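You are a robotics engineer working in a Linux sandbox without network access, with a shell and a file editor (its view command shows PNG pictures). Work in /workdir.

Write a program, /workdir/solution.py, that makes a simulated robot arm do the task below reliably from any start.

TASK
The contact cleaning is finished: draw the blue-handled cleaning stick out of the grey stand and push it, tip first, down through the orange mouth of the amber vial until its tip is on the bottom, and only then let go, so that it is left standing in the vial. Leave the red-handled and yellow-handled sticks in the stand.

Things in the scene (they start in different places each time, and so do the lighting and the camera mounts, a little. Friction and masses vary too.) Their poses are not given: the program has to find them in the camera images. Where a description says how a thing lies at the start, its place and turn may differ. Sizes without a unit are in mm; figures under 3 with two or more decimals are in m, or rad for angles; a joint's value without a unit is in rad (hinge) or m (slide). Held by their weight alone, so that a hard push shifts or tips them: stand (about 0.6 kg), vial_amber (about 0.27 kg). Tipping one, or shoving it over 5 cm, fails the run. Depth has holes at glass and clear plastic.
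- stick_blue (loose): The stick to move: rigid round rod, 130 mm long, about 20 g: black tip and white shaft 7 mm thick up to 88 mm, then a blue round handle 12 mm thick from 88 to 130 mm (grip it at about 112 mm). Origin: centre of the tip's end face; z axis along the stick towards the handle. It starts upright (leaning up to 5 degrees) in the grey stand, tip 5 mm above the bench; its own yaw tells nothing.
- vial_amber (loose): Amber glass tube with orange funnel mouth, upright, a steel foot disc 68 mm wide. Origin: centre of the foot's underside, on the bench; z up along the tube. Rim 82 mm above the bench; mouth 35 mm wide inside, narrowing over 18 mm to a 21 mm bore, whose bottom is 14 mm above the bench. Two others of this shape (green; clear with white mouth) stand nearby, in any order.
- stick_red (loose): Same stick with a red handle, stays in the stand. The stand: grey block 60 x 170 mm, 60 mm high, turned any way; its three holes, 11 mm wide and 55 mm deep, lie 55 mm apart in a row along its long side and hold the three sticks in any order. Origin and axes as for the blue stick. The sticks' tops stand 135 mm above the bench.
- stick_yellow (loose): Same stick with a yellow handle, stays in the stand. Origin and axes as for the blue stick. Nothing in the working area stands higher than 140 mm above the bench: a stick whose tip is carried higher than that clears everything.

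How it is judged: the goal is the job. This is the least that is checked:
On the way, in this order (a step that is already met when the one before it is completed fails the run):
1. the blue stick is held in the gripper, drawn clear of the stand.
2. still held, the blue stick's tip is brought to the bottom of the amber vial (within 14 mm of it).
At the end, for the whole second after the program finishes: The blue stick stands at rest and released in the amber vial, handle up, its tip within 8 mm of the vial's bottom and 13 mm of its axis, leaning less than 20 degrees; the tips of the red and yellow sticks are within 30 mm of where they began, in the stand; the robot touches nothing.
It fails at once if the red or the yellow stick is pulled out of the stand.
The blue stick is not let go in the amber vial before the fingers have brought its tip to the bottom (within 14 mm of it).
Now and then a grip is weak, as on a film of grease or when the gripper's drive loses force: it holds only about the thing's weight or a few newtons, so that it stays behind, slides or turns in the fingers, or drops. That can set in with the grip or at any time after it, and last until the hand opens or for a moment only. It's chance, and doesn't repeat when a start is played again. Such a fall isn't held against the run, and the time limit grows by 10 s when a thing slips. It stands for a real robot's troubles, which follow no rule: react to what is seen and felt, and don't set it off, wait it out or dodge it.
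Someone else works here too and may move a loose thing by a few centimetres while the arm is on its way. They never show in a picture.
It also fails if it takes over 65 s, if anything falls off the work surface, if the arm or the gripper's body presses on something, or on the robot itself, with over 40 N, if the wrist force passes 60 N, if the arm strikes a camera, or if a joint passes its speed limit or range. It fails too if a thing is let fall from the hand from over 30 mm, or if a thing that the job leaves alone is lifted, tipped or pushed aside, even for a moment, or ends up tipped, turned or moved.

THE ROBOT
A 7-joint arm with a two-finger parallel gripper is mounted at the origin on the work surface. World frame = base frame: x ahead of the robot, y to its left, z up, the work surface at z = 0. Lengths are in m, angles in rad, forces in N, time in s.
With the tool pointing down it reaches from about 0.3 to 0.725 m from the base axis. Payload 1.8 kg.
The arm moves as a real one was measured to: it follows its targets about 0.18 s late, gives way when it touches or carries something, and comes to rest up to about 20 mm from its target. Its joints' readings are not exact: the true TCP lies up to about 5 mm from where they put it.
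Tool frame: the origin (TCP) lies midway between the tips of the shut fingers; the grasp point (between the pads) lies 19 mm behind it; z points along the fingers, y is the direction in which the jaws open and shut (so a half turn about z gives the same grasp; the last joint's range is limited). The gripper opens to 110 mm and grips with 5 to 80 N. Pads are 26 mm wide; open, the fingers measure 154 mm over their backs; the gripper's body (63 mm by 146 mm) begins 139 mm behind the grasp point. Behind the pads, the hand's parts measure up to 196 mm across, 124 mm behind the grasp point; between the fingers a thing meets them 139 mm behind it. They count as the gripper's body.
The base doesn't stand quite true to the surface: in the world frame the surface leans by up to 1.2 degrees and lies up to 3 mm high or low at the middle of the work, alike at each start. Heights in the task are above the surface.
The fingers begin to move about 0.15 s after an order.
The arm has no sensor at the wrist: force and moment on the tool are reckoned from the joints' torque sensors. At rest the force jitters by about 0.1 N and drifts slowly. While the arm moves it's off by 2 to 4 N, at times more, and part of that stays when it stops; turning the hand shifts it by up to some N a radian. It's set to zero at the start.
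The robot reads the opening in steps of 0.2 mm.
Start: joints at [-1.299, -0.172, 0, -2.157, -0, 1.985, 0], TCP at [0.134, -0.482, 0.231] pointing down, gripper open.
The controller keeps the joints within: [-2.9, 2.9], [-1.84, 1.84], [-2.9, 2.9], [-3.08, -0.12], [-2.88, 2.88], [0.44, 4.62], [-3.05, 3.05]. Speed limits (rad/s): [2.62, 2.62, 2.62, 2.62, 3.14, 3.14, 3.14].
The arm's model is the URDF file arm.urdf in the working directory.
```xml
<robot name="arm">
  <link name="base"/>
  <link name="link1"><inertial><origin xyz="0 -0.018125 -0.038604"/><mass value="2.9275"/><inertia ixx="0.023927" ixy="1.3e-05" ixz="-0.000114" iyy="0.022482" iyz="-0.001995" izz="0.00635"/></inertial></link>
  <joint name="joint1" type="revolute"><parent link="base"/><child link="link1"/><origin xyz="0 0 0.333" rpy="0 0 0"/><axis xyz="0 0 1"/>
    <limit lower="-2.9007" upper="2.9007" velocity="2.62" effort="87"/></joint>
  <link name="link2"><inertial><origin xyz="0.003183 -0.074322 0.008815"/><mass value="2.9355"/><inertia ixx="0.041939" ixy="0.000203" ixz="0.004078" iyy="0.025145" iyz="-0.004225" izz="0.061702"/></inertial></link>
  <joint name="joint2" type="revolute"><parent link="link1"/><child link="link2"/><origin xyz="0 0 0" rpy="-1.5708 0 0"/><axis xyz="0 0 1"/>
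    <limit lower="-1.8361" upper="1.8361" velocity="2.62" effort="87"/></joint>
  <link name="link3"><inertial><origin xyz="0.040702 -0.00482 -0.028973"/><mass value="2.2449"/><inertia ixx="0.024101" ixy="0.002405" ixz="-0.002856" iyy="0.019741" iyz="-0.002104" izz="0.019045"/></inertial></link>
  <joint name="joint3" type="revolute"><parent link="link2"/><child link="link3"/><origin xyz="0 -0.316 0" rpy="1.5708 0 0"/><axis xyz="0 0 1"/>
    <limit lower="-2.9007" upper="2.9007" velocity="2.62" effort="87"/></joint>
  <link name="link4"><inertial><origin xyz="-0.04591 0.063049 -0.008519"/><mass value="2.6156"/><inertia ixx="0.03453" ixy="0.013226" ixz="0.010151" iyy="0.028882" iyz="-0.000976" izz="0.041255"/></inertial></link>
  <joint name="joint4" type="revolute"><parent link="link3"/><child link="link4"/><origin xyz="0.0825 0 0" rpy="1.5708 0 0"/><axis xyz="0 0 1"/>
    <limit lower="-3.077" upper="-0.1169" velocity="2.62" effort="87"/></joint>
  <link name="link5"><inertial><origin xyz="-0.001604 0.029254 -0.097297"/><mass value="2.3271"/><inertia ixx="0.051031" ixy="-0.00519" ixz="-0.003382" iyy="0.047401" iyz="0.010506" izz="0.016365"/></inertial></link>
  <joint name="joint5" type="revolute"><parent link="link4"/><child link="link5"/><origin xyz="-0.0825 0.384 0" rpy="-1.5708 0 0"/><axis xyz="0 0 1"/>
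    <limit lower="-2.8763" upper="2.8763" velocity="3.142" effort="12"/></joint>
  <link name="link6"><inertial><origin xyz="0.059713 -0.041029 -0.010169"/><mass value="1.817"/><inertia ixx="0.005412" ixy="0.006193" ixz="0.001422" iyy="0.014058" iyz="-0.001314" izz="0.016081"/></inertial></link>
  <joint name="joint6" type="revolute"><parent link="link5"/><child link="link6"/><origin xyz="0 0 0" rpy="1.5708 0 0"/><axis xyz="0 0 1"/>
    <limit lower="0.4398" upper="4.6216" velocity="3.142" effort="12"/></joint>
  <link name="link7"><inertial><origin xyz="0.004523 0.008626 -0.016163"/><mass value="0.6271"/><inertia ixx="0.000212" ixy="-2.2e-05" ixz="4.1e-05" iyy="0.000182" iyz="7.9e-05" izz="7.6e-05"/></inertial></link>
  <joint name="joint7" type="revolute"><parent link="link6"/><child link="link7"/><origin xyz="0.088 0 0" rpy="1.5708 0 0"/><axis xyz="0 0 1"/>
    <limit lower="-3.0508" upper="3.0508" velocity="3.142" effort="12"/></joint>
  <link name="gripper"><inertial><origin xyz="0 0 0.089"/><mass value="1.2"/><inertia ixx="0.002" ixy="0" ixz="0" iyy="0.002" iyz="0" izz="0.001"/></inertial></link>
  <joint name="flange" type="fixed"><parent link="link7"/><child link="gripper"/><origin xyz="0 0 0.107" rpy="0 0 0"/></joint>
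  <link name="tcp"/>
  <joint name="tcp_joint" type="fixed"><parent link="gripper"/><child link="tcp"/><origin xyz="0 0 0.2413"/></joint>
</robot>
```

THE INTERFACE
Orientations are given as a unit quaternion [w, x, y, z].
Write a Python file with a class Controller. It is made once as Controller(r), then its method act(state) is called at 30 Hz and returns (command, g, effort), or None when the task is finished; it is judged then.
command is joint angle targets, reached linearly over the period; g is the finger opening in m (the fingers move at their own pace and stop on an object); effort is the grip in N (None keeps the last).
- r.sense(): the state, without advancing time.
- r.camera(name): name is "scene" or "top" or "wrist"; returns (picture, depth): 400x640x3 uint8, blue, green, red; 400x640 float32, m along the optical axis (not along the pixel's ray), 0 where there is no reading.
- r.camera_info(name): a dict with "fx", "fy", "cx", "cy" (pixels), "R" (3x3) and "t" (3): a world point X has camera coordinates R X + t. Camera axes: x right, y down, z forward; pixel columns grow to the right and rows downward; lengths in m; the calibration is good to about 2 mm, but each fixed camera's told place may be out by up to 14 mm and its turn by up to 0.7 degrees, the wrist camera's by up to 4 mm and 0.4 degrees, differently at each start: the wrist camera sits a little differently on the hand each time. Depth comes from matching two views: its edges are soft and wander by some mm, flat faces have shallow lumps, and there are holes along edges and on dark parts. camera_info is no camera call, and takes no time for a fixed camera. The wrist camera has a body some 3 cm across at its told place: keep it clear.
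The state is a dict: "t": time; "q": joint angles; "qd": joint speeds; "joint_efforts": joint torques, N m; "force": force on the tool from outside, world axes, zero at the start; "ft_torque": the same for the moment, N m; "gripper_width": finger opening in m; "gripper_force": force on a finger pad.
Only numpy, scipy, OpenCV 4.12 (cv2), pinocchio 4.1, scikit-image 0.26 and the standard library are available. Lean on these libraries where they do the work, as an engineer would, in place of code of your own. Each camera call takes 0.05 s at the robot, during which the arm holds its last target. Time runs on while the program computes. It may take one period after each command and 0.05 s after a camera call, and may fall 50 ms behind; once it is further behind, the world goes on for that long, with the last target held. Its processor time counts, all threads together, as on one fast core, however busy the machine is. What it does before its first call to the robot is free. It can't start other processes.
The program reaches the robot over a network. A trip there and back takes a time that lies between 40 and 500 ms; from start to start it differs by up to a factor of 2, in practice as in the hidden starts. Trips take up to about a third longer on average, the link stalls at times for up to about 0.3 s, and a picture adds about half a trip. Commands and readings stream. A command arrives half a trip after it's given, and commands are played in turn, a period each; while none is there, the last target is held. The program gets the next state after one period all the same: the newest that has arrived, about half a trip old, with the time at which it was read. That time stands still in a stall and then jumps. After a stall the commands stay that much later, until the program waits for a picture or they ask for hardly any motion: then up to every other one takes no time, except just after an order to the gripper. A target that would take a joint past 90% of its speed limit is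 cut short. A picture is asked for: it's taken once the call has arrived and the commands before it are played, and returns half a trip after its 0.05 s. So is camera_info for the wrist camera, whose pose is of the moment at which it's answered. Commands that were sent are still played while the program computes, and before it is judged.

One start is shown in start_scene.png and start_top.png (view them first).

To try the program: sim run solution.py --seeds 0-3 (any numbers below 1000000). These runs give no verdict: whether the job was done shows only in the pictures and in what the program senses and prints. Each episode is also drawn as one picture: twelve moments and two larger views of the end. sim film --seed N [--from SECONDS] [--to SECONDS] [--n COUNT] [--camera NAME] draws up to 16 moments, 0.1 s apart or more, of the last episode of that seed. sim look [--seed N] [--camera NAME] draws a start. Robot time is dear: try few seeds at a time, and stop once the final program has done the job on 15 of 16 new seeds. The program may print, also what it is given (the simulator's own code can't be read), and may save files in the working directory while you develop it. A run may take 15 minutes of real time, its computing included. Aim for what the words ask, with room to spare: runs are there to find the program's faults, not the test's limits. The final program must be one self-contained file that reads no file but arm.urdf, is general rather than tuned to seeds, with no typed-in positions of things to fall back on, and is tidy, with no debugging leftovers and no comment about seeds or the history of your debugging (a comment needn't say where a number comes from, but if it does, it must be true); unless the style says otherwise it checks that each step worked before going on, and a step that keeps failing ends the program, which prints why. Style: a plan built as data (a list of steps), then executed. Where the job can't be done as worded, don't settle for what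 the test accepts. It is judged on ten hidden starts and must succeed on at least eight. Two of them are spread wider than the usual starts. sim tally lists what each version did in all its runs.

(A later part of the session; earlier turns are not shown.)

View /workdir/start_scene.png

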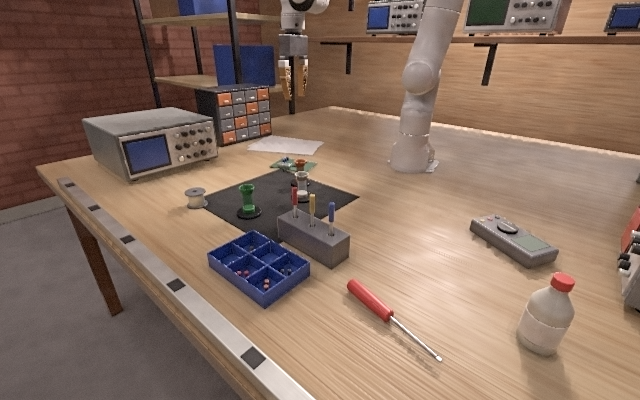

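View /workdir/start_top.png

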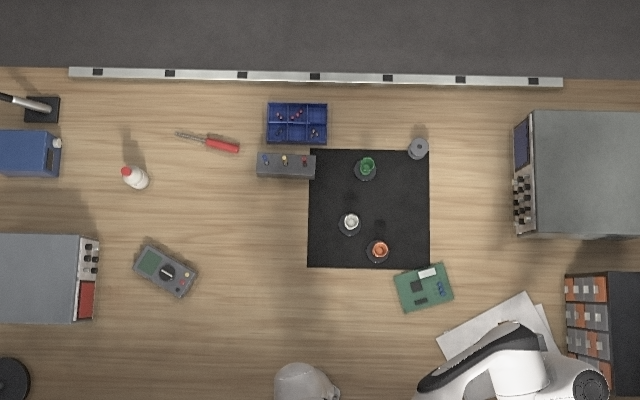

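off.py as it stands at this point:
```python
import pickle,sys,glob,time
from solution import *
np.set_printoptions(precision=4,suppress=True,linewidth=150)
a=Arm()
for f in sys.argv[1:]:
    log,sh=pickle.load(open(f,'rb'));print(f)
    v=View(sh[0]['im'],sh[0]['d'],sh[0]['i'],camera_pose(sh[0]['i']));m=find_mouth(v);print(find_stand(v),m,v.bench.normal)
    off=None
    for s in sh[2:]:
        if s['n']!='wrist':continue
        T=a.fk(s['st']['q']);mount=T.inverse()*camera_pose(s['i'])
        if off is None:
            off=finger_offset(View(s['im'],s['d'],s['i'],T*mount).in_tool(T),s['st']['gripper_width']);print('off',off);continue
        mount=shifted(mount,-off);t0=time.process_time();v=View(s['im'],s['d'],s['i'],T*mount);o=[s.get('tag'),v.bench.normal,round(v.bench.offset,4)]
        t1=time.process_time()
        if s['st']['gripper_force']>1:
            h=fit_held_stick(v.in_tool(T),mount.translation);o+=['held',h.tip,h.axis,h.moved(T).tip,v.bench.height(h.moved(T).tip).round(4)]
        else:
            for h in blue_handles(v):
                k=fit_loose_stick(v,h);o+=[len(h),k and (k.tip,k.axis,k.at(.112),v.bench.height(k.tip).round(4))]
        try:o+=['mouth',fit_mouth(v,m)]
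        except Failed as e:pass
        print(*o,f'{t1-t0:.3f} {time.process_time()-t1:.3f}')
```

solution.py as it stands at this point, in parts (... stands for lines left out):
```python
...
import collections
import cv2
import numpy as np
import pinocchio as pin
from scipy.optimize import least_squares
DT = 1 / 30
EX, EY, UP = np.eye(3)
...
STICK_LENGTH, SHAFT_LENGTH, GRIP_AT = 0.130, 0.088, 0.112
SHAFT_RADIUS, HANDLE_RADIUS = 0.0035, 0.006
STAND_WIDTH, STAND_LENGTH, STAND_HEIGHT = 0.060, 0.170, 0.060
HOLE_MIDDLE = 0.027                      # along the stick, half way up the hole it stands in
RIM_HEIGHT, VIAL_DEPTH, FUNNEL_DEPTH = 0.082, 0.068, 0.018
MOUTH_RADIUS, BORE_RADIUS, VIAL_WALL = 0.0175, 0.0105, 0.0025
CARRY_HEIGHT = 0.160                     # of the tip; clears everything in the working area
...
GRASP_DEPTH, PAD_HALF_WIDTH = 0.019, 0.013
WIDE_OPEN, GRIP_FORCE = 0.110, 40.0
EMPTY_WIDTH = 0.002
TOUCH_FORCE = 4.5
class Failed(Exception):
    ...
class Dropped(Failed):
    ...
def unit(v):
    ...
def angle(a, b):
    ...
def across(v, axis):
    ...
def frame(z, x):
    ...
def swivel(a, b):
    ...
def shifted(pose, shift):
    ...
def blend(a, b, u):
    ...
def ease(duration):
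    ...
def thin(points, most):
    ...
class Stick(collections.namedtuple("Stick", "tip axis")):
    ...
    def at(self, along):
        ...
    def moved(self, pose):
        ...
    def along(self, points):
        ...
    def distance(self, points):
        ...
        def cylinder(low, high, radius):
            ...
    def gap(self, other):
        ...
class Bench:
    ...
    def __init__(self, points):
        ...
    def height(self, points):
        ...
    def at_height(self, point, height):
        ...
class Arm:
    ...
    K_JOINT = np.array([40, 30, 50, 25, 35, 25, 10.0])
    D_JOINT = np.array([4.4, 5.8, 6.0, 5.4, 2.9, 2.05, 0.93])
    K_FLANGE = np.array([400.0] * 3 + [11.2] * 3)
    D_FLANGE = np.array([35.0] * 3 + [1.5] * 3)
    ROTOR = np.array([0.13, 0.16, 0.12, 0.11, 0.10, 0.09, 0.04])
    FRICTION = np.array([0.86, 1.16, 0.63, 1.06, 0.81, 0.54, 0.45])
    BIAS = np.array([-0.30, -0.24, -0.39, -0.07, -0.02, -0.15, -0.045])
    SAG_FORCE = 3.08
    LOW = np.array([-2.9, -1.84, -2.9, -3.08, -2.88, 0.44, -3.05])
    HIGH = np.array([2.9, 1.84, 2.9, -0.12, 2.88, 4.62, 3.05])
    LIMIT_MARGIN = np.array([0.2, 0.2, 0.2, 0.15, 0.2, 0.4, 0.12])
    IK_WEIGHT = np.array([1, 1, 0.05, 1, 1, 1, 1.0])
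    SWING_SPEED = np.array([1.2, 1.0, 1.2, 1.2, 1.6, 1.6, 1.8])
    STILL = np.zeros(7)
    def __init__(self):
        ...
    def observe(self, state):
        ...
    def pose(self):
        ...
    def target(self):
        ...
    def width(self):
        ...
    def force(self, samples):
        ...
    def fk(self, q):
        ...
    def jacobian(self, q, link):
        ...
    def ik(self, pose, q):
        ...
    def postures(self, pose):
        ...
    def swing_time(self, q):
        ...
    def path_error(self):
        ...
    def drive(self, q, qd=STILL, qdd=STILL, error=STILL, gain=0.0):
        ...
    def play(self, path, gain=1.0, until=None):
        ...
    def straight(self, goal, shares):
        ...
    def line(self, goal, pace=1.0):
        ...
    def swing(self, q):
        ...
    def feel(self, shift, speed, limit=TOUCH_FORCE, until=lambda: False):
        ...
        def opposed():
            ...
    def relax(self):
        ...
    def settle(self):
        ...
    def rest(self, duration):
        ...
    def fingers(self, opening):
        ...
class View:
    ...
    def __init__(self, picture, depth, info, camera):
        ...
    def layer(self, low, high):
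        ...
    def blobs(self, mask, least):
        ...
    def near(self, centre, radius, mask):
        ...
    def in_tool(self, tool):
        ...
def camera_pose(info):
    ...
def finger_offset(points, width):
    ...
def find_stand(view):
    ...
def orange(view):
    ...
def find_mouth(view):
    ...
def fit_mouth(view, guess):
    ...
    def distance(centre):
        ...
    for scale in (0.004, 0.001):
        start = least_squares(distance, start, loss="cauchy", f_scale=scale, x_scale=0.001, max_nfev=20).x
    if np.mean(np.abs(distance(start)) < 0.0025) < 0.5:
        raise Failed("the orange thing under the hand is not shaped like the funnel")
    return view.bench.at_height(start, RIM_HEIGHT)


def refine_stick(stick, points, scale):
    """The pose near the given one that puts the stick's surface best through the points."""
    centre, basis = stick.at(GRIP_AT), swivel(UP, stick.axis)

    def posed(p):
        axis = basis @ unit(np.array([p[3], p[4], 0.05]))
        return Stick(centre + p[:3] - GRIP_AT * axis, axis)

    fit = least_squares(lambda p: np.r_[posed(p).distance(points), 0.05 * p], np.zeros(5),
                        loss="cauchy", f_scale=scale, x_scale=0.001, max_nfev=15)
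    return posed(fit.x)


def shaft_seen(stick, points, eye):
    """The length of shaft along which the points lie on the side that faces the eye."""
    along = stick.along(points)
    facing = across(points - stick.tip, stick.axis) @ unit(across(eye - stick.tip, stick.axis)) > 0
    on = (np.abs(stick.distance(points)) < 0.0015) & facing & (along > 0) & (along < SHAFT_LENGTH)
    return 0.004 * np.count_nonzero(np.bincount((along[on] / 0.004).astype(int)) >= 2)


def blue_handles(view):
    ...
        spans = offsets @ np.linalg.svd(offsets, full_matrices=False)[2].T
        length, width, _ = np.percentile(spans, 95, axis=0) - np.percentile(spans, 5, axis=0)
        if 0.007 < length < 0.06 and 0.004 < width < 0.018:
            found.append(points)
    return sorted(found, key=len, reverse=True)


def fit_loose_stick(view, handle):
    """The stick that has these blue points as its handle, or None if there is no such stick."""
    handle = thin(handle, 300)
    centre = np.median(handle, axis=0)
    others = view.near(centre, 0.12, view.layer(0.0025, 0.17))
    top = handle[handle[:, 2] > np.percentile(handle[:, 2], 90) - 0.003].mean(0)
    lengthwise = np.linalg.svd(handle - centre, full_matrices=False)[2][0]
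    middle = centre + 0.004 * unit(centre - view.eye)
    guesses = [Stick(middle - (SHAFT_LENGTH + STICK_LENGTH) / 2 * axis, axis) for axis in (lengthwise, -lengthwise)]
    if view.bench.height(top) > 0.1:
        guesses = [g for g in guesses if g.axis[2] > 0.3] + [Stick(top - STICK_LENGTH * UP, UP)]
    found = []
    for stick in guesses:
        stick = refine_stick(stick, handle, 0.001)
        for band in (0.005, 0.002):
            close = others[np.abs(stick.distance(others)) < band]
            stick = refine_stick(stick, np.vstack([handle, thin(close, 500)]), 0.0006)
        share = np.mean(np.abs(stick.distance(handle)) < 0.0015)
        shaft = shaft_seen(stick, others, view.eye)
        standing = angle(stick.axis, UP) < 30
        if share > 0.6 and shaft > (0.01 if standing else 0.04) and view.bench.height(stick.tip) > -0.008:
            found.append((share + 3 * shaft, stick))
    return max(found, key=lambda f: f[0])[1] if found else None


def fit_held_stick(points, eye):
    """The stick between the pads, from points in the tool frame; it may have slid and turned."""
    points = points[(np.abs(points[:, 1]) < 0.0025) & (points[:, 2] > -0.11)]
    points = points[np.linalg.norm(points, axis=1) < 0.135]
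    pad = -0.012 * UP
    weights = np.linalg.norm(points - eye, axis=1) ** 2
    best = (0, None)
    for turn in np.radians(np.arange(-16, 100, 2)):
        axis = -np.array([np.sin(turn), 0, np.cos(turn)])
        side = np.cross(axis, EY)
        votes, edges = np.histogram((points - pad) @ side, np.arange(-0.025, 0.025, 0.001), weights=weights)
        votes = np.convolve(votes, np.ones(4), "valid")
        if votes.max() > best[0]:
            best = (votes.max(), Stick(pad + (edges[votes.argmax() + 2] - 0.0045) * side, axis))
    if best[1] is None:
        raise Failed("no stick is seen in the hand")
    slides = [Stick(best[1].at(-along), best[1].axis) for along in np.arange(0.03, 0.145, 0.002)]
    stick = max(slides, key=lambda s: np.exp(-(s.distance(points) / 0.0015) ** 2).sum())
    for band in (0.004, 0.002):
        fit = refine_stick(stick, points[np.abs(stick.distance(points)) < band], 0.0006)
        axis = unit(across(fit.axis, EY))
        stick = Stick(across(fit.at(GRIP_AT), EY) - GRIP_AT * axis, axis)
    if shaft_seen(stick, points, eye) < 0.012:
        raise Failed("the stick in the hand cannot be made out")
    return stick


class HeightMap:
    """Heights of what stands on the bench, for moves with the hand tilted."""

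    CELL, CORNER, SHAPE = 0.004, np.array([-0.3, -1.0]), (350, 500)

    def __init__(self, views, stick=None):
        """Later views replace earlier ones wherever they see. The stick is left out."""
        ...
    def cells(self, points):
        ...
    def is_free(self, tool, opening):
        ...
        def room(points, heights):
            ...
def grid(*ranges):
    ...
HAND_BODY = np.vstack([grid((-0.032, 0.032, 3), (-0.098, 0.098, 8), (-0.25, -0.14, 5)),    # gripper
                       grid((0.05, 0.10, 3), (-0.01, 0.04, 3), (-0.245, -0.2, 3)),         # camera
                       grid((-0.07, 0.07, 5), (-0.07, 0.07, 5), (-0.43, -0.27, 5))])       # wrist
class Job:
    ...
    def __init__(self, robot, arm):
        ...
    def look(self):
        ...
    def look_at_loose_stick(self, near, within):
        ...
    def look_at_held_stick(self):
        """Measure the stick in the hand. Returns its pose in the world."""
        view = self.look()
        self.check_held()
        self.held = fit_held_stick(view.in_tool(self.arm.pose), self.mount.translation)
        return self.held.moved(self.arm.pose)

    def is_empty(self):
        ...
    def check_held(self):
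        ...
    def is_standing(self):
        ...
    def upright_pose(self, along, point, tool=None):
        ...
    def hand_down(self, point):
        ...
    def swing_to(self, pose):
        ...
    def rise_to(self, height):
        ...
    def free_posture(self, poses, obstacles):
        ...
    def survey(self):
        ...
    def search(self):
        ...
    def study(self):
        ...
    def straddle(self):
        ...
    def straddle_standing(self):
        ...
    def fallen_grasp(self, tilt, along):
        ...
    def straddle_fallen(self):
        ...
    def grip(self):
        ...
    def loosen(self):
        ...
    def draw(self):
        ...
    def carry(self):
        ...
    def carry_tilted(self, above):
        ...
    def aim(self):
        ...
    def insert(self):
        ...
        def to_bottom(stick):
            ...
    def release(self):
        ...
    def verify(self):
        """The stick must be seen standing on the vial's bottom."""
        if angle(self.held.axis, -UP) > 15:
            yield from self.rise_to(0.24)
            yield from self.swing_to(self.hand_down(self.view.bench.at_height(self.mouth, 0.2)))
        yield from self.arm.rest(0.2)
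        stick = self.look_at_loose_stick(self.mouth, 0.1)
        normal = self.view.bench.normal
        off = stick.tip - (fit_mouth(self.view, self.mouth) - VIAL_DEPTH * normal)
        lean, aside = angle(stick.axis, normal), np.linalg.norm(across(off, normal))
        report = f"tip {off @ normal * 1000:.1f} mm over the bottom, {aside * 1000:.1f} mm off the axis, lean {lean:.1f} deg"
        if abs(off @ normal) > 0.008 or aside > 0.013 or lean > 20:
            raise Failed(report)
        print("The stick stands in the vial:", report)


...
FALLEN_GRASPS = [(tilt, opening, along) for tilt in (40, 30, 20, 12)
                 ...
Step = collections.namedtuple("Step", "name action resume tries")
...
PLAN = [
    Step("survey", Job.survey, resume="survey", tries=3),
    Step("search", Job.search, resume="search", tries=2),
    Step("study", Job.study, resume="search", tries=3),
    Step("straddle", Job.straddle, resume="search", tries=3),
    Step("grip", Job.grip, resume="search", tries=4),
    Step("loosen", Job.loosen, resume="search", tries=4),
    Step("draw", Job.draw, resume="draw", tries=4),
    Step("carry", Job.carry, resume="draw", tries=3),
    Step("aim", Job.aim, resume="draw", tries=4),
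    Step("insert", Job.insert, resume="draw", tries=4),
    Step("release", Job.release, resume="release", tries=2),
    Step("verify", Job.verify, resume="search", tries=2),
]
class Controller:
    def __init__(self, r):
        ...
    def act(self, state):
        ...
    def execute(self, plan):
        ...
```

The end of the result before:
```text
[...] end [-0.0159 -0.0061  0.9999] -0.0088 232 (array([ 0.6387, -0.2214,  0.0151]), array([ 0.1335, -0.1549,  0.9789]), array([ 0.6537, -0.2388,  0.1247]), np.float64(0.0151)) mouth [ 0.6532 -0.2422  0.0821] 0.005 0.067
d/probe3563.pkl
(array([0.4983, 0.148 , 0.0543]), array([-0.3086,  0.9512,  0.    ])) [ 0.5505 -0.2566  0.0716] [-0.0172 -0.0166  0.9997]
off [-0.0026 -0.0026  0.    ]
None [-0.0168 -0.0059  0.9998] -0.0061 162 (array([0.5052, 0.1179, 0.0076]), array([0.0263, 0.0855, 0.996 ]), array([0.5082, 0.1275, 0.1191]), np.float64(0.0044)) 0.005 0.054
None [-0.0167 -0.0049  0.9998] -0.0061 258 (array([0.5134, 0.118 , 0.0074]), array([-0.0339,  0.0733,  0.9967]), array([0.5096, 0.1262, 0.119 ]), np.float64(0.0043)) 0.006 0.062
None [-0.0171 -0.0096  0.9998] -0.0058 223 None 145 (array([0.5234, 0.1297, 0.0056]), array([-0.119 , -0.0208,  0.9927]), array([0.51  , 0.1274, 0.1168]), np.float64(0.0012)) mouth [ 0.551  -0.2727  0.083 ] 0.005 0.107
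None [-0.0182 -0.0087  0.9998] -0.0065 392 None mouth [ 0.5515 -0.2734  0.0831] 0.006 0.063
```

```bash
cd /workdir; cat > v5.py <<'E'
import pickle,sys,glob,time
from solution import *
a=Arm();tiles=[]
for f in sys.argv[1:]:
    log,sh=pickle.load(open(f,'rb'))
    for s in sh[3:]:
        if s['n']!='wrist' or s['st']['gripper_force']>1:continue
        cam=camera_pose(s['i']);v=View(s['im'],s['d'],s['i'],cam);i=s['i']
        hs=[h for h in blue_handles(v) if np.median(h[:,2])>.09]
        if not hs:continue
        def pr(p):
            c=cam.actInv(np.array(p,float));return np.array([c[0]/c[2]*i['fx']+i['cx'],c[1]/c[2]*i['fy']+i['cy']])
        c=pr(np.median(hs[0],0)).astype(int)-[25,50];c=np.clip(c,0,[590,310])
        im=cv2.resize(s['im'][c[1]:c[1]+90,c[0]:c[0]+50],None,fx=5,fy=5,interpolation=0);im2=im.copy()
        z=v.heights[c[1]:c[1]+90,c[0]:c[0]+50];d=cv2.resize(cv2.applyColorMap(np.clip((z-.04)/.11*255,0,255).astype('u1'),cv2.COLORMAP_TURBO),None,fx=5,fy=5,interpolation=0)
        Z=lambda p:tuple(((pr(p)-c+.5)*5).astype(int).tolist())
        for p in hs[0]:cv2.circle(im2,Z(p),1,(0,255,255),-1)
        k=fit_loose_stick(v,hs[0])
        if k:
            B=swivel(UP,k.axis)
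            for al,r in((.13,.006),(.088,.006),(.055,.0035)):
                for x in(im,d):cv2.polylines(x,[np.array([Z(k.at(al)+r*B@[np.cos(t),np.sin(t),0]) for t in np.arange(0,6.3,.3)])],True,(0,255,0) if x is im else (0,0,0))
        tiles.append(np.hstack([im,im2,d]))
while len(tiles)%3:tiles.append(tiles[0]*0)
cv2.imwrite('m.png',np.vstack([np.hstack(tiles[i:i+3]) for i in range(0,len(tiles),3)]))
E
python3 v5.py d/p3* d/probe3563.pkl
```

View /workdir/m.png

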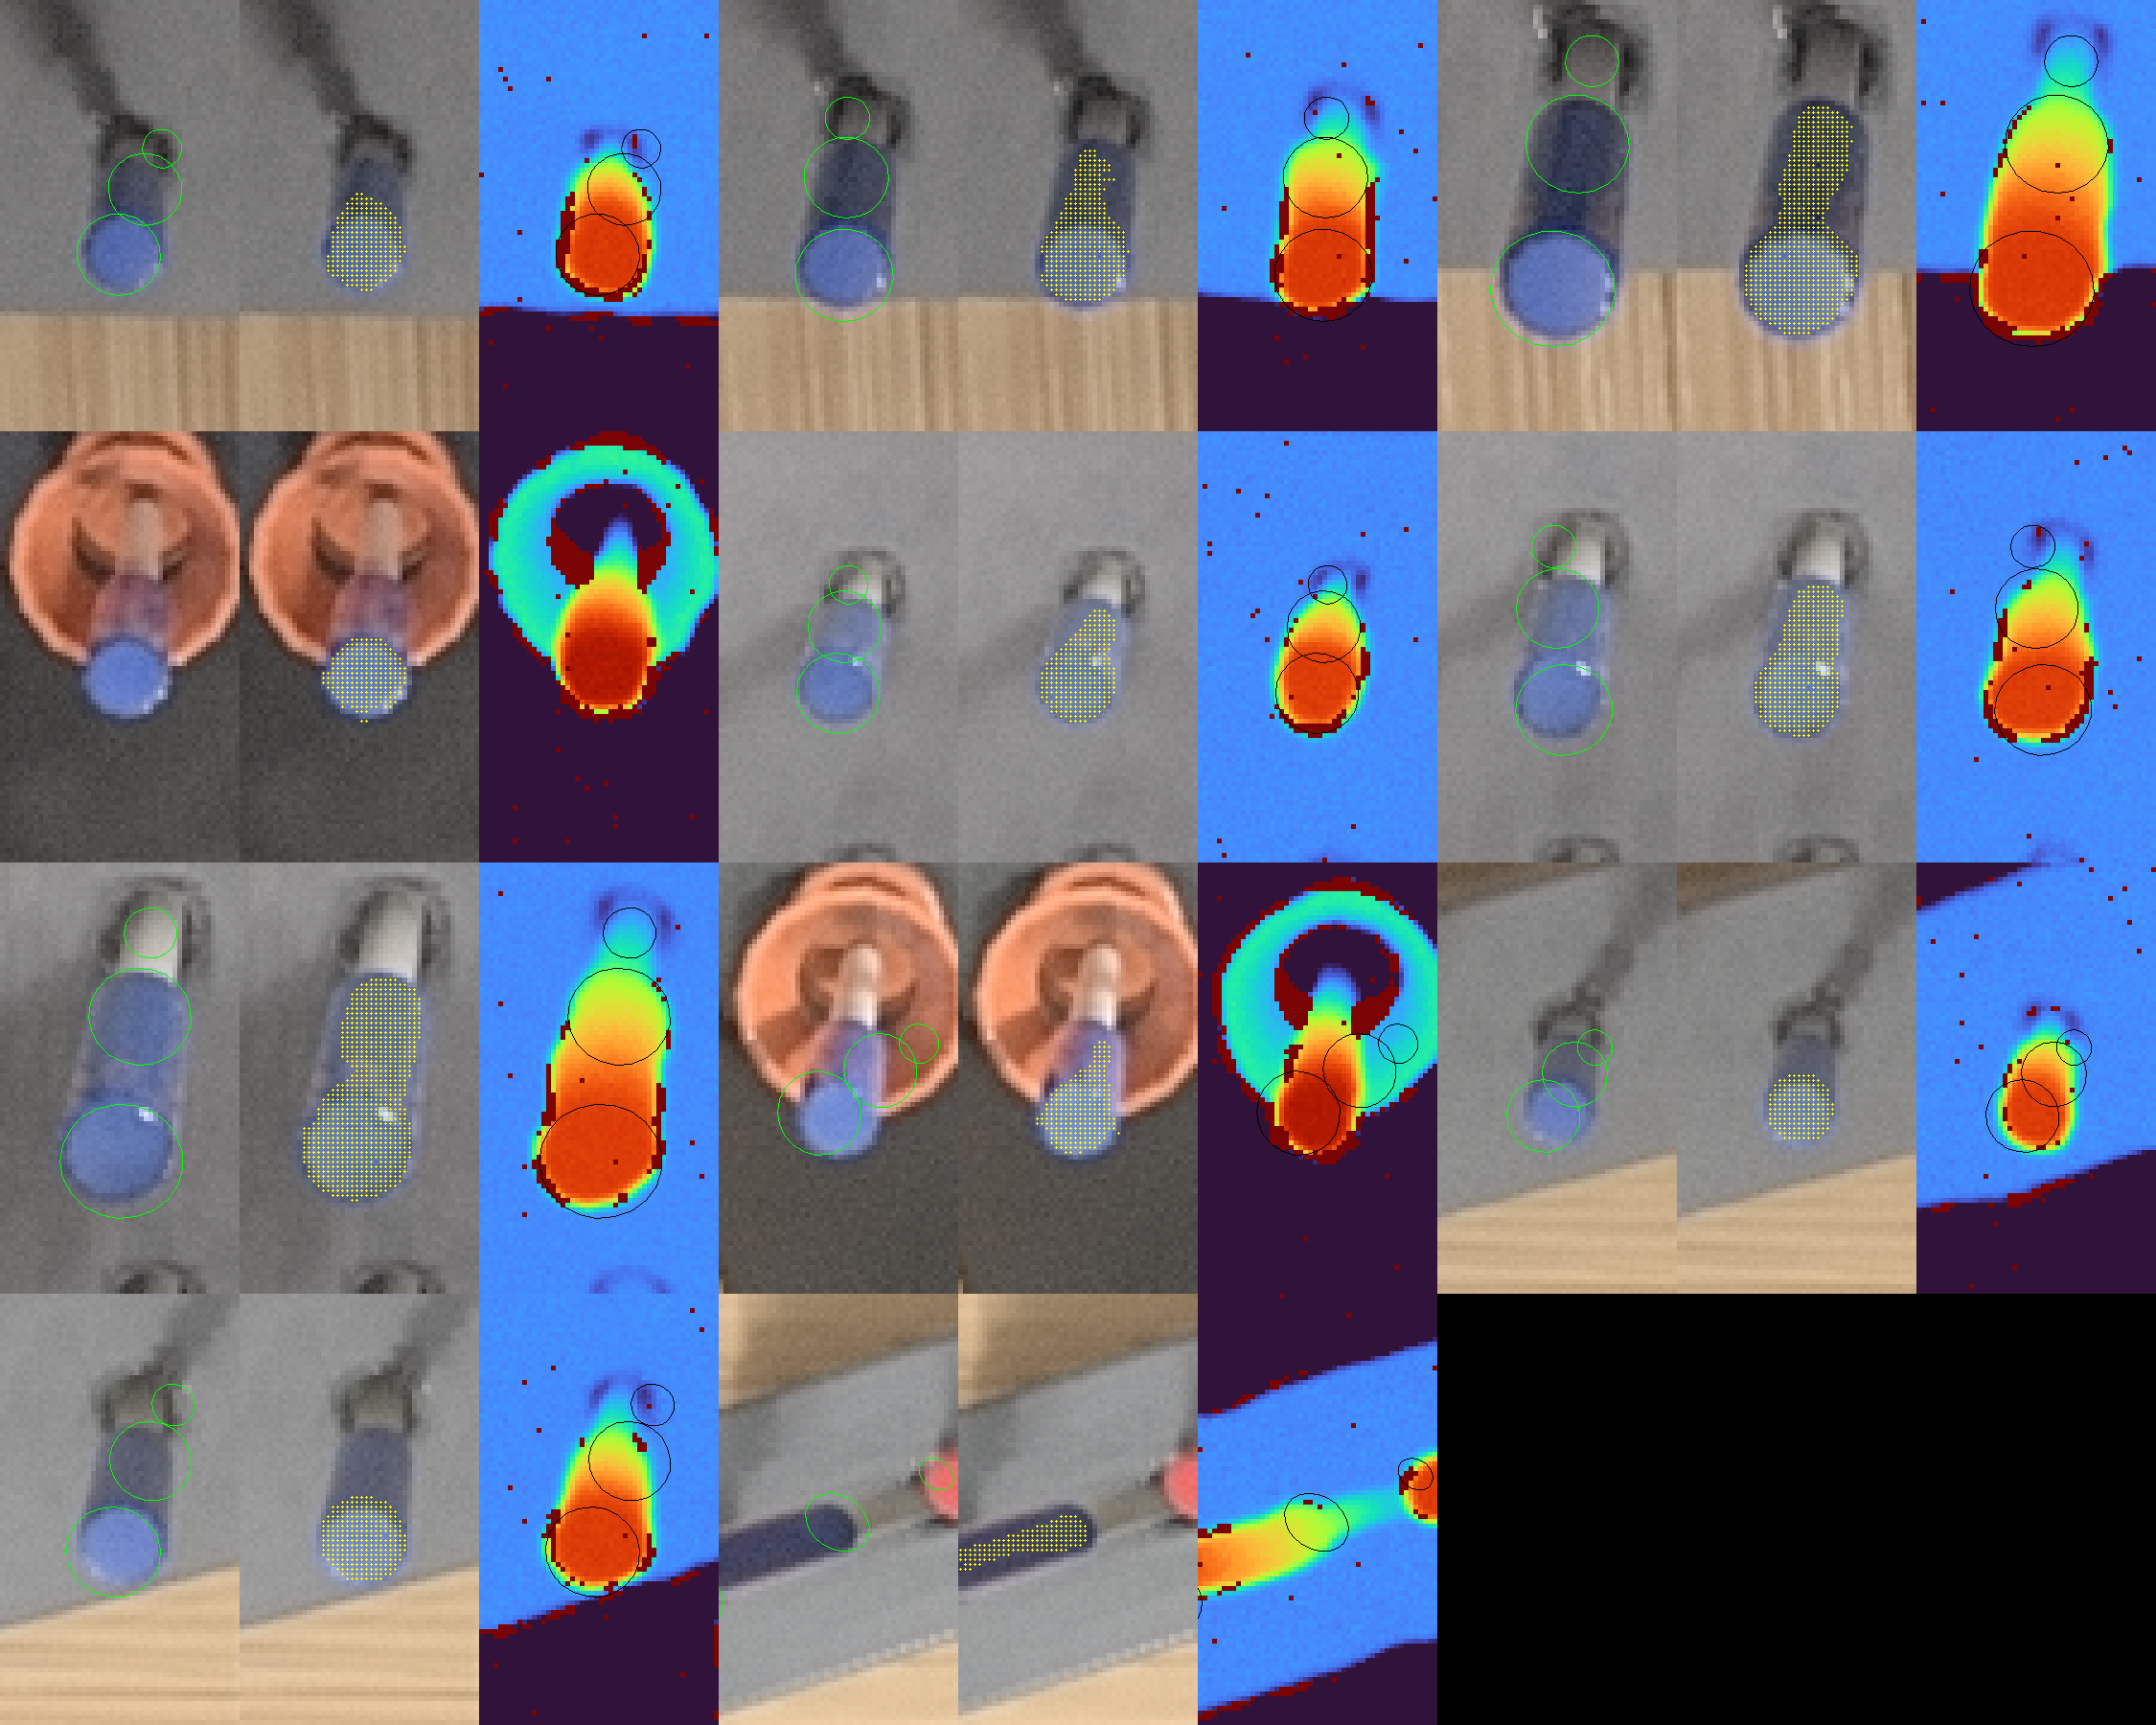

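```bash
cd /workdir; cat > ed.py <<'E'
s=open('solution.py').read()
a=s.index('def refine_stick');b=s.index('def shaft_seen')
s=s[:a]+'''def robust_line(x, y, weights):
    """Offset and slope of a line through most of the values; both are zero if there are none."""
    design, fit = np.column_stack([np.ones_like(x), x]), np.zeros(2)
    for scale in (1.0, 0.003, 0.0015, 0.0015):
        weighted = design.T * (weights / (1 + ((y - design @ fit) / scale) ** 2))
        fit = np.linalg.solve(weighted @ design + np.diag([1e-3, 1e-4]), weighted @ y)
    return fit


def centre_stick(stick, points, eye, end_face=None):
    """Centre the stick on the points near it, working down from the handle.

    Depth is blurred at a thin rod's edges, so sideways the stick is placed by symmetry, and
    towards the eye only by the points along its crest.
    """
    for lowest, band in ((0.10, 0.006), (0.09, 0.004), (0.05, 0.004), (0.015, 0.003), (0.015, 0.003)):
        top = stick.at(STICK_LENGTH)
        front = unit(across(eye - stick.at(GRIP_AT), stick.axis))
        side = np.cross(stick.axis, front)
        along, u, v = stick.along(points), (points - top) @ front, (points - top) @ side
        radius = np.where(along > SHAFT_LENGTH, HANDLE_RADIUS, SHAFT_RADIUS)
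        body = ((along > lowest) & (along < STICK_LENGTH - 0.004) & (np.abs(along - SHAFT_LENGTH) > 0.004)
                & (np.abs(v) < radius + band) & (np.abs(u - radius) < band + 0.003))
        axis = stick.axis
        for direction, values, chosen in ((side, v, body), (front, u - radius, body & (np.abs(v) < 0.002))):
            x, y, weights = along[chosen] - STICK_LENGTH, values[chosen], np.ones(chosen.sum())
            if end_face is not None:
                x, y = np.r_[x, 0], np.r_[y, (end_face - stick.at(STICK_LENGTH)) @ direction]
                weights = np.r_[weights, len(weights) + 1]
            offset, slope = robust_line(x, y, weights)
            top, axis = top + offset * direction, axis + slope * direction
        stick = Stick(top - STICK_LENGTH * unit(axis), unit(axis))
    return stick


'''+s[b:]
a=s.index('def fit_loose_stick');b=s.index('class HeightMap')
s=s[:a]+'''def end_of(handle, axis):
    """Middle of the handle's points that lie farthest along the axis."""
    along = handle @ axis
    return handle[along > np.percentile(along, 95) - 0.003].mean(0)


def fit_loose_stick(view, handle):
    """The stick that has these blue points as its handle, or None if there is no such stick."""
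    top = end_of(handle, UP)
    if view.bench.height(top) > 0.115:
        points = view.near(top, 0.08, view.layer(STAND_HEIGHT + 0.006, 0.17))
        stick = Stick(top - STICK_LENGTH * UP, UP)
        flank = (np.abs(stick.distance(points)) < 0.008) & (np.abs(stick.along(points) - 0.108) < 0.016)
        if flank.sum() < 15:
            axis = unit(view.eye - top)   # only its end shows: it points at the camera
            return Stick(top - STICK_LENGTH * axis, axis)
        for _ in range(2):
            stick = centre_stick(stick, points, view.eye, end_of(handle, stick.axis))
        return stick
    centre = np.median(handle, axis=0)
    points = view.near(centre, 0.12, view.layer(0.0025, 0.17))
    lengthwise = np.linalg.svd(handle - centre, full_matrices=False)[2][0]
    found = []
    for axis in (lengthwise, -lengthwise):
        middle = centre + 0.004 * unit(across(centre - view.eye, axis))
        stick = centre_stick(Stick(middle - (SHAFT_LENGTH + STICK_LENGTH) / 2 * axis, axis), points, view.eye)
        stick = Stick(stick.at(stick.along(end_of(handle, stick.axis)) + 0.001 - STICK_LENGTH), stick.axis)
        shaft = shaft_seen(stick, points, view.eye)
        if (shaft > 0.035 and np.mean(np.abs(stick.distance(handle)) < 0.002) > 0.6
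                and view.bench.height(stick.tip) > -0.008):
            found.append((shaft, stick))
    return max(found, key=lambda f: f[0])[1] if found else None


def fit_held_stick(points, eye):
    """The stick between the pads, from points in the tool frame; it may have slid and turned.

    The outline that the stick shows in the plane between the pads (shaft, handle, end face) is
    matched to the points there on a 1 mm raster, and the best match is refined.
    """
    points = points[(np.abs(points[:, 1]) < 0.0025) & (np.linalg.norm(points, axis=1) < 0.14)].astype(float)
    outline = np.zeros((131, 13), np.float32)
    outline[:88, 9] = outline[88:, 12] = 1
    outline[130, 2:] = 1.5
    shape, corner = (230, 56), np.array([-0.150, -0.028])
    pad = -0.012 * UP

    def posed(turn, along, aside):
        axis = -np.array([np.sin(turn), 0, np.cos(turn)])
        return Stick(pad + along * axis + aside * np.cross(axis, EY), axis)

    best = (0, None)
    for turn in np.radians(np.arange(-30, 100, 1.5)):
        axis = posed(turn, 0, 0).axis
        flat = (points - pad) @ np.column_stack([axis, np.cross(axis, EY)])
        cells = np.round((flat - corner) * 1000).astype(int)
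        unseen = np.ones(shape, np.uint8)
        unseen[tuple(cells[((cells >= 0) & (cells < shape)).all(1)].T)] = 0
        nearness = np.exp(-(cv2.distanceTransform(unseen, cv2.DIST_L2, 3) / 1.3) ** 2)
        _, score, _, (column, row) = cv2.minMaxLoc(cv2.matchTemplate(nearness, outline, cv2.TM_CCORR))
        if score > best[0]:
            best = (score, np.r_[turn, corner + np.array([row, column + 6]) / 1000])
    if best[0] < 40:
        raise Failed("the stick in the hand cannot be made out")
    points = points[np.abs(posed(*best[1]).distance(points)) < 0.0025]
    fit = least_squares(lambda p: np.r_[posed(*p).distance(points), 0.2 * (p[1] - best[1][1])], best[1],
                        loss="cauchy", f_scale=0.0006, x_scale=[0.01, 0.001, 0.001], max_nfev=15)
    return posed(*fit.x)


'''+s[b:]
s=s.replace('''fit_held_stick(points, eye):''','fit_held_stick(points):').replace(', self.mount.translation)\n',')\n')
s=s.replace('''        stick = self.look_at_loose_stick(self.mouth, 0.1)
        normal = self.view.bench.normal
        off = stick.tip - (fit_mouth(self.view, self.mouth) - VIAL_DEPTH * normal)
        lean, aside = angle(stick.axis, normal), np.linalg.norm(across(off, normal))
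        report = f"tip {off @ normal * 1000:.1f} mm over the bottom, {aside * 1000:.1f} mm off the axis, lean {lean:.1f} deg"
        if abs(off @ normal) > 0.008 or aside > 0.013 or lean > 20:
            raise Failed(report)
''','''        top = self.look_at_loose_stick(self.mouth, 0.1).at(STICK_LENGTH)
        normal = self.view.bench.normal
        span = top - (fit_mouth(self.view, self.mouth) - VIAL_DEPTH * normal)
        excess, lean = np.linalg.norm(span) - STICK_LENGTH, angle(unit(span), normal)
        report = f"tip about {excess * 1000:.1f} mm over the bottom, handle {lean:.1f} degrees off the vial's axis"
        if abs(excess) > 0.007 or lean > 17:
            raise Failed(report)
''')
open('solution.py','w').write(s)
E
python3 ed.py; sed -i 's/,mount.translation)/)/' off.py; OMP_NUM_THREADS=1 python3 off.py d/p3* d/probe3563.pkl; python3 v5.py d/p3* d/probe3563.pkl
```

View /workdir/m.png

```text
d/p3_473272.pkl
(array([0.4656, 0.2613, 0.0486]), array([0.0793, 0.9968, 0.    ])) [ 0.583  -0.3722  0.0702] [-0.0182 -0.0065  0.9998]
off [0.0021 0.0009 0.    ]
stick [-0.018  -0.0047  0.9998] -0.0089 247 (array([0.473 , 0.3217, 0.0059]), array([-0.037 , -0.0274,  0.9989]), array([0.4688, 0.3186, 0.1178]), np.float64(0.0048)) 0.011 0.008
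stick [-0.018  -0.0046  0.9998] -0.0091 375 (array([0.4732, 0.3214, 0.0056]), array([-0.0315, -0.0245,  0.9992]), array([0.4697, 0.3187, 0.1175]), np.float64(0.0047)) 0.006 0.008
around [-0.0181 -0.0042  0.9998] -0.0093 714 (array([0.4725, 0.3226, 0.0051]), array([-0.0245, -0.0375,  0.999 ]), array([0.4698, 0.3184, 0.117 ]), np.float64(0.0045)) 0.006 0.011
closed [-0.018  -0.0042  0.9998] -0.0092 held [-0.004   0.      0.0922] [ 0.0028 -0.     -1.    ] [0.4693 0.3191 0.006 ] 0.0055 0.005 0.044
lifted [-0.0178 -0.0051  0.9998] -0.0088 held [-0.0051  0.      0.0927] [ 0.0118 -0.     -0.9999] [0.4696 0.3202 0.1549] 0.1537 0.005 0.037
vial [-0.0178 -0.0084  0.9998] -0.0081 held [-0.005   0.      0.0927] [ 0.0115 -0.     -0.9999] [ 0.5863 -0.3659  0.1474] 0.1481 mouth [ 0.5766 -0.3634  0.0811] 0.006 0.049
vial [-0.017  -0.0095  0.9998] -0.0075 held [-0.0047  0.      0.0928] [ 0.0083 -0.     -1.    ] [ 0.5779 -0.36    0.0973] 0.0983 mouth [ 0.575  -0.3646  0.0809] 0.006 0.051
in [-0.0156 -0.0117  0.9998] -0.0061 held [-0.0052  0.      0.0928] [ 0.0127 -0.     -0.9999] [ 0.5771 -0.3605  0.0372] 0.0386 mouth [ 0.5767 -0.3672  0.0806] 0.007 0.049
bottom [-0.0149 -0.0122  0.9998] -0.0057 held [-0.0062  0.      0.0886] [ 0.0225 -0.     -0.9997] [ 0.5771 -0.3607  0.0117] 0.0133 mouth [ 0.5767 -0.3643  0.0804] 0.005 0.055
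end [-0.0171 -0.0102  0.9998] -0.0072 489 None 210 (array([ 0.5763, -0.3583,  0.0118]), array([-0.0143, -0.032 ,  0.9994]), array([ 0.5747, -0.3619,  0.1237]), np.float64(0.0128)) mouth [ 0.5767 -0.3643  0.081 ] 0.006 0.029
d/p3_535146.pkl
(array([0.5476, 0.1263, 0.0437]), array([0.2732, 0.962 , 0.    ])) [ 0.6541 -0.2374  0.0675] [-0.0166 -0.0096  0.9998]
off [-0.0003 -0.0002  0.    ]
stick [-0.0207 -0.0047  0.9998] -0.0122 266 (array([0.5449, 0.0686, 0.003 ]), array([-0.0434, -0.0239,  0.9988]), array([0.54  , 0.0659, 0.1149]), np.float64(0.0036)) 0.007 0.012
stick [-0.0206 -0.0033  0.9998] -0.0122 420 (array([0.5438, 0.0698, 0.0029]), array([-0.0284, -0.0334,  0.999 ]), array([0.5406, 0.066 , 0.1148]), np.float64(0.0037)) 0.007 0.011
around [-0.021  -0.0011  0.9998] -0.0123 784 (array([0.5447, 0.0687, 0.003 ]), array([-0.0371, -0.026 ,  0.999 ]), array([0.5406, 0.0658, 0.1149]), np.float64(0.0038)) 0.006 0.014
closed [-0.0209 -0.002   0.9998] -0.0124 held [-0.0021  0.      0.0954] [ 0.0074 -0.     -1.    ] [0.5398 0.0671 0.0031] 0.004 0.005 0.039
lifted [-0.0207 -0.0057  0.9998] -0.0122 held [-0.0033  0.      0.0953] [ 0.0178 -0.     -0.9998] [0.5403 0.0679 0.1524] 0.1529 0.005 0.035
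vial [-0.0178 -0.0048  0.9998] -0.0102 held [-0.0035  0.      0.0953] [ 0.0202 -0.     -0.9998] [ 0.653  -0.2386  0.1446] 0.1443 mouth [ 0.6536 -0.2423  0.0823] 0.005 0.047
vial [-0.0161 -0.0056  0.9999] -0.009 held [-0.0032  0.      0.0953] [ 0.0154 -0.     -0.9999] [ 0.6554 -0.238   0.0948] 0.0946 mouth [ 0.6532 -0.2426  0.0822] 0.005 0.046
in [-0.0154 -0.0073  0.9999] -0.0081 held [-0.0031  0.      0.0953] [ 0.0126 -0.     -0.9999] [ 0.6552 -0.2381  0.0347] 0.0344 mouth [ 0.6532 -0.2447  0.0822] 0.005 0.050
bottom [-0.0148 -0.0076  0.9999] -0.0079 held [-0.0032  0.      0.0954] [ 0.0176 -0.     -0.9998] [ 0.656  -0.2387  0.0121] 0.0121 mouth [ 0.6528 -0.2443  0.0819] 0.006 0.050
end [-0.0159 -0.0061  0.9999] -0.0088 232 (array([ 0.6572, -0.237 ,  0.0126]), array([-0.0276, -0.0281,  0.9992]), array([ 0.6541, -0.2401,  0.1246]), np.float64(0.0125)) mouth [ 0.6532 -0.2422  0.0821] 0.005 0.021
d/probe3563.pkl
(array([0.4983, 0.148 , 0.0543]), array([-0.3086,  0.9512,  0.    ])) [ 0.5505 -0.2566  0.0716] [-0.0172 -0.0166  0.9997]
off [-0.0026 -0.0026  0.    ]
None [-0.0168 -0.0059  0.9998] -0.0061 162 (array([0.5084, 0.1281, 0.0071]), array([ 0.0051, -0.01  ,  0.9999]), array([0.509 , 0.127 , 0.1191]), np.float64(0.0039)) 0.006 0.009
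None [-0.0167 -0.0049  0.9998] -0.0061 258 (array([0.5082, 0.1291, 0.007 ]), array([ 0.0169, -0.0206,  0.9996]), array([0.5101, 0.1268, 0.1189]), np.float64(0.0039)) 0.005 0.008
None [-0.0171 -0.0096  0.9998] -0.0058 223 None 145 (array([0.5088, 0.1431, 0.0006]), array([ 0.0322, -0.155 ,  0.9874]), array([0.5124, 0.1257, 0.1111]), np.float64(-0.0037)) mouth [ 0.551  -0.2727  0.083 ] 0.005 0.026
None [-0.0182 -0.0087  0.9998] -0.0065 392 None mouth [ 0.5515 -0.2734  0.0831] 0.005 0.022
```

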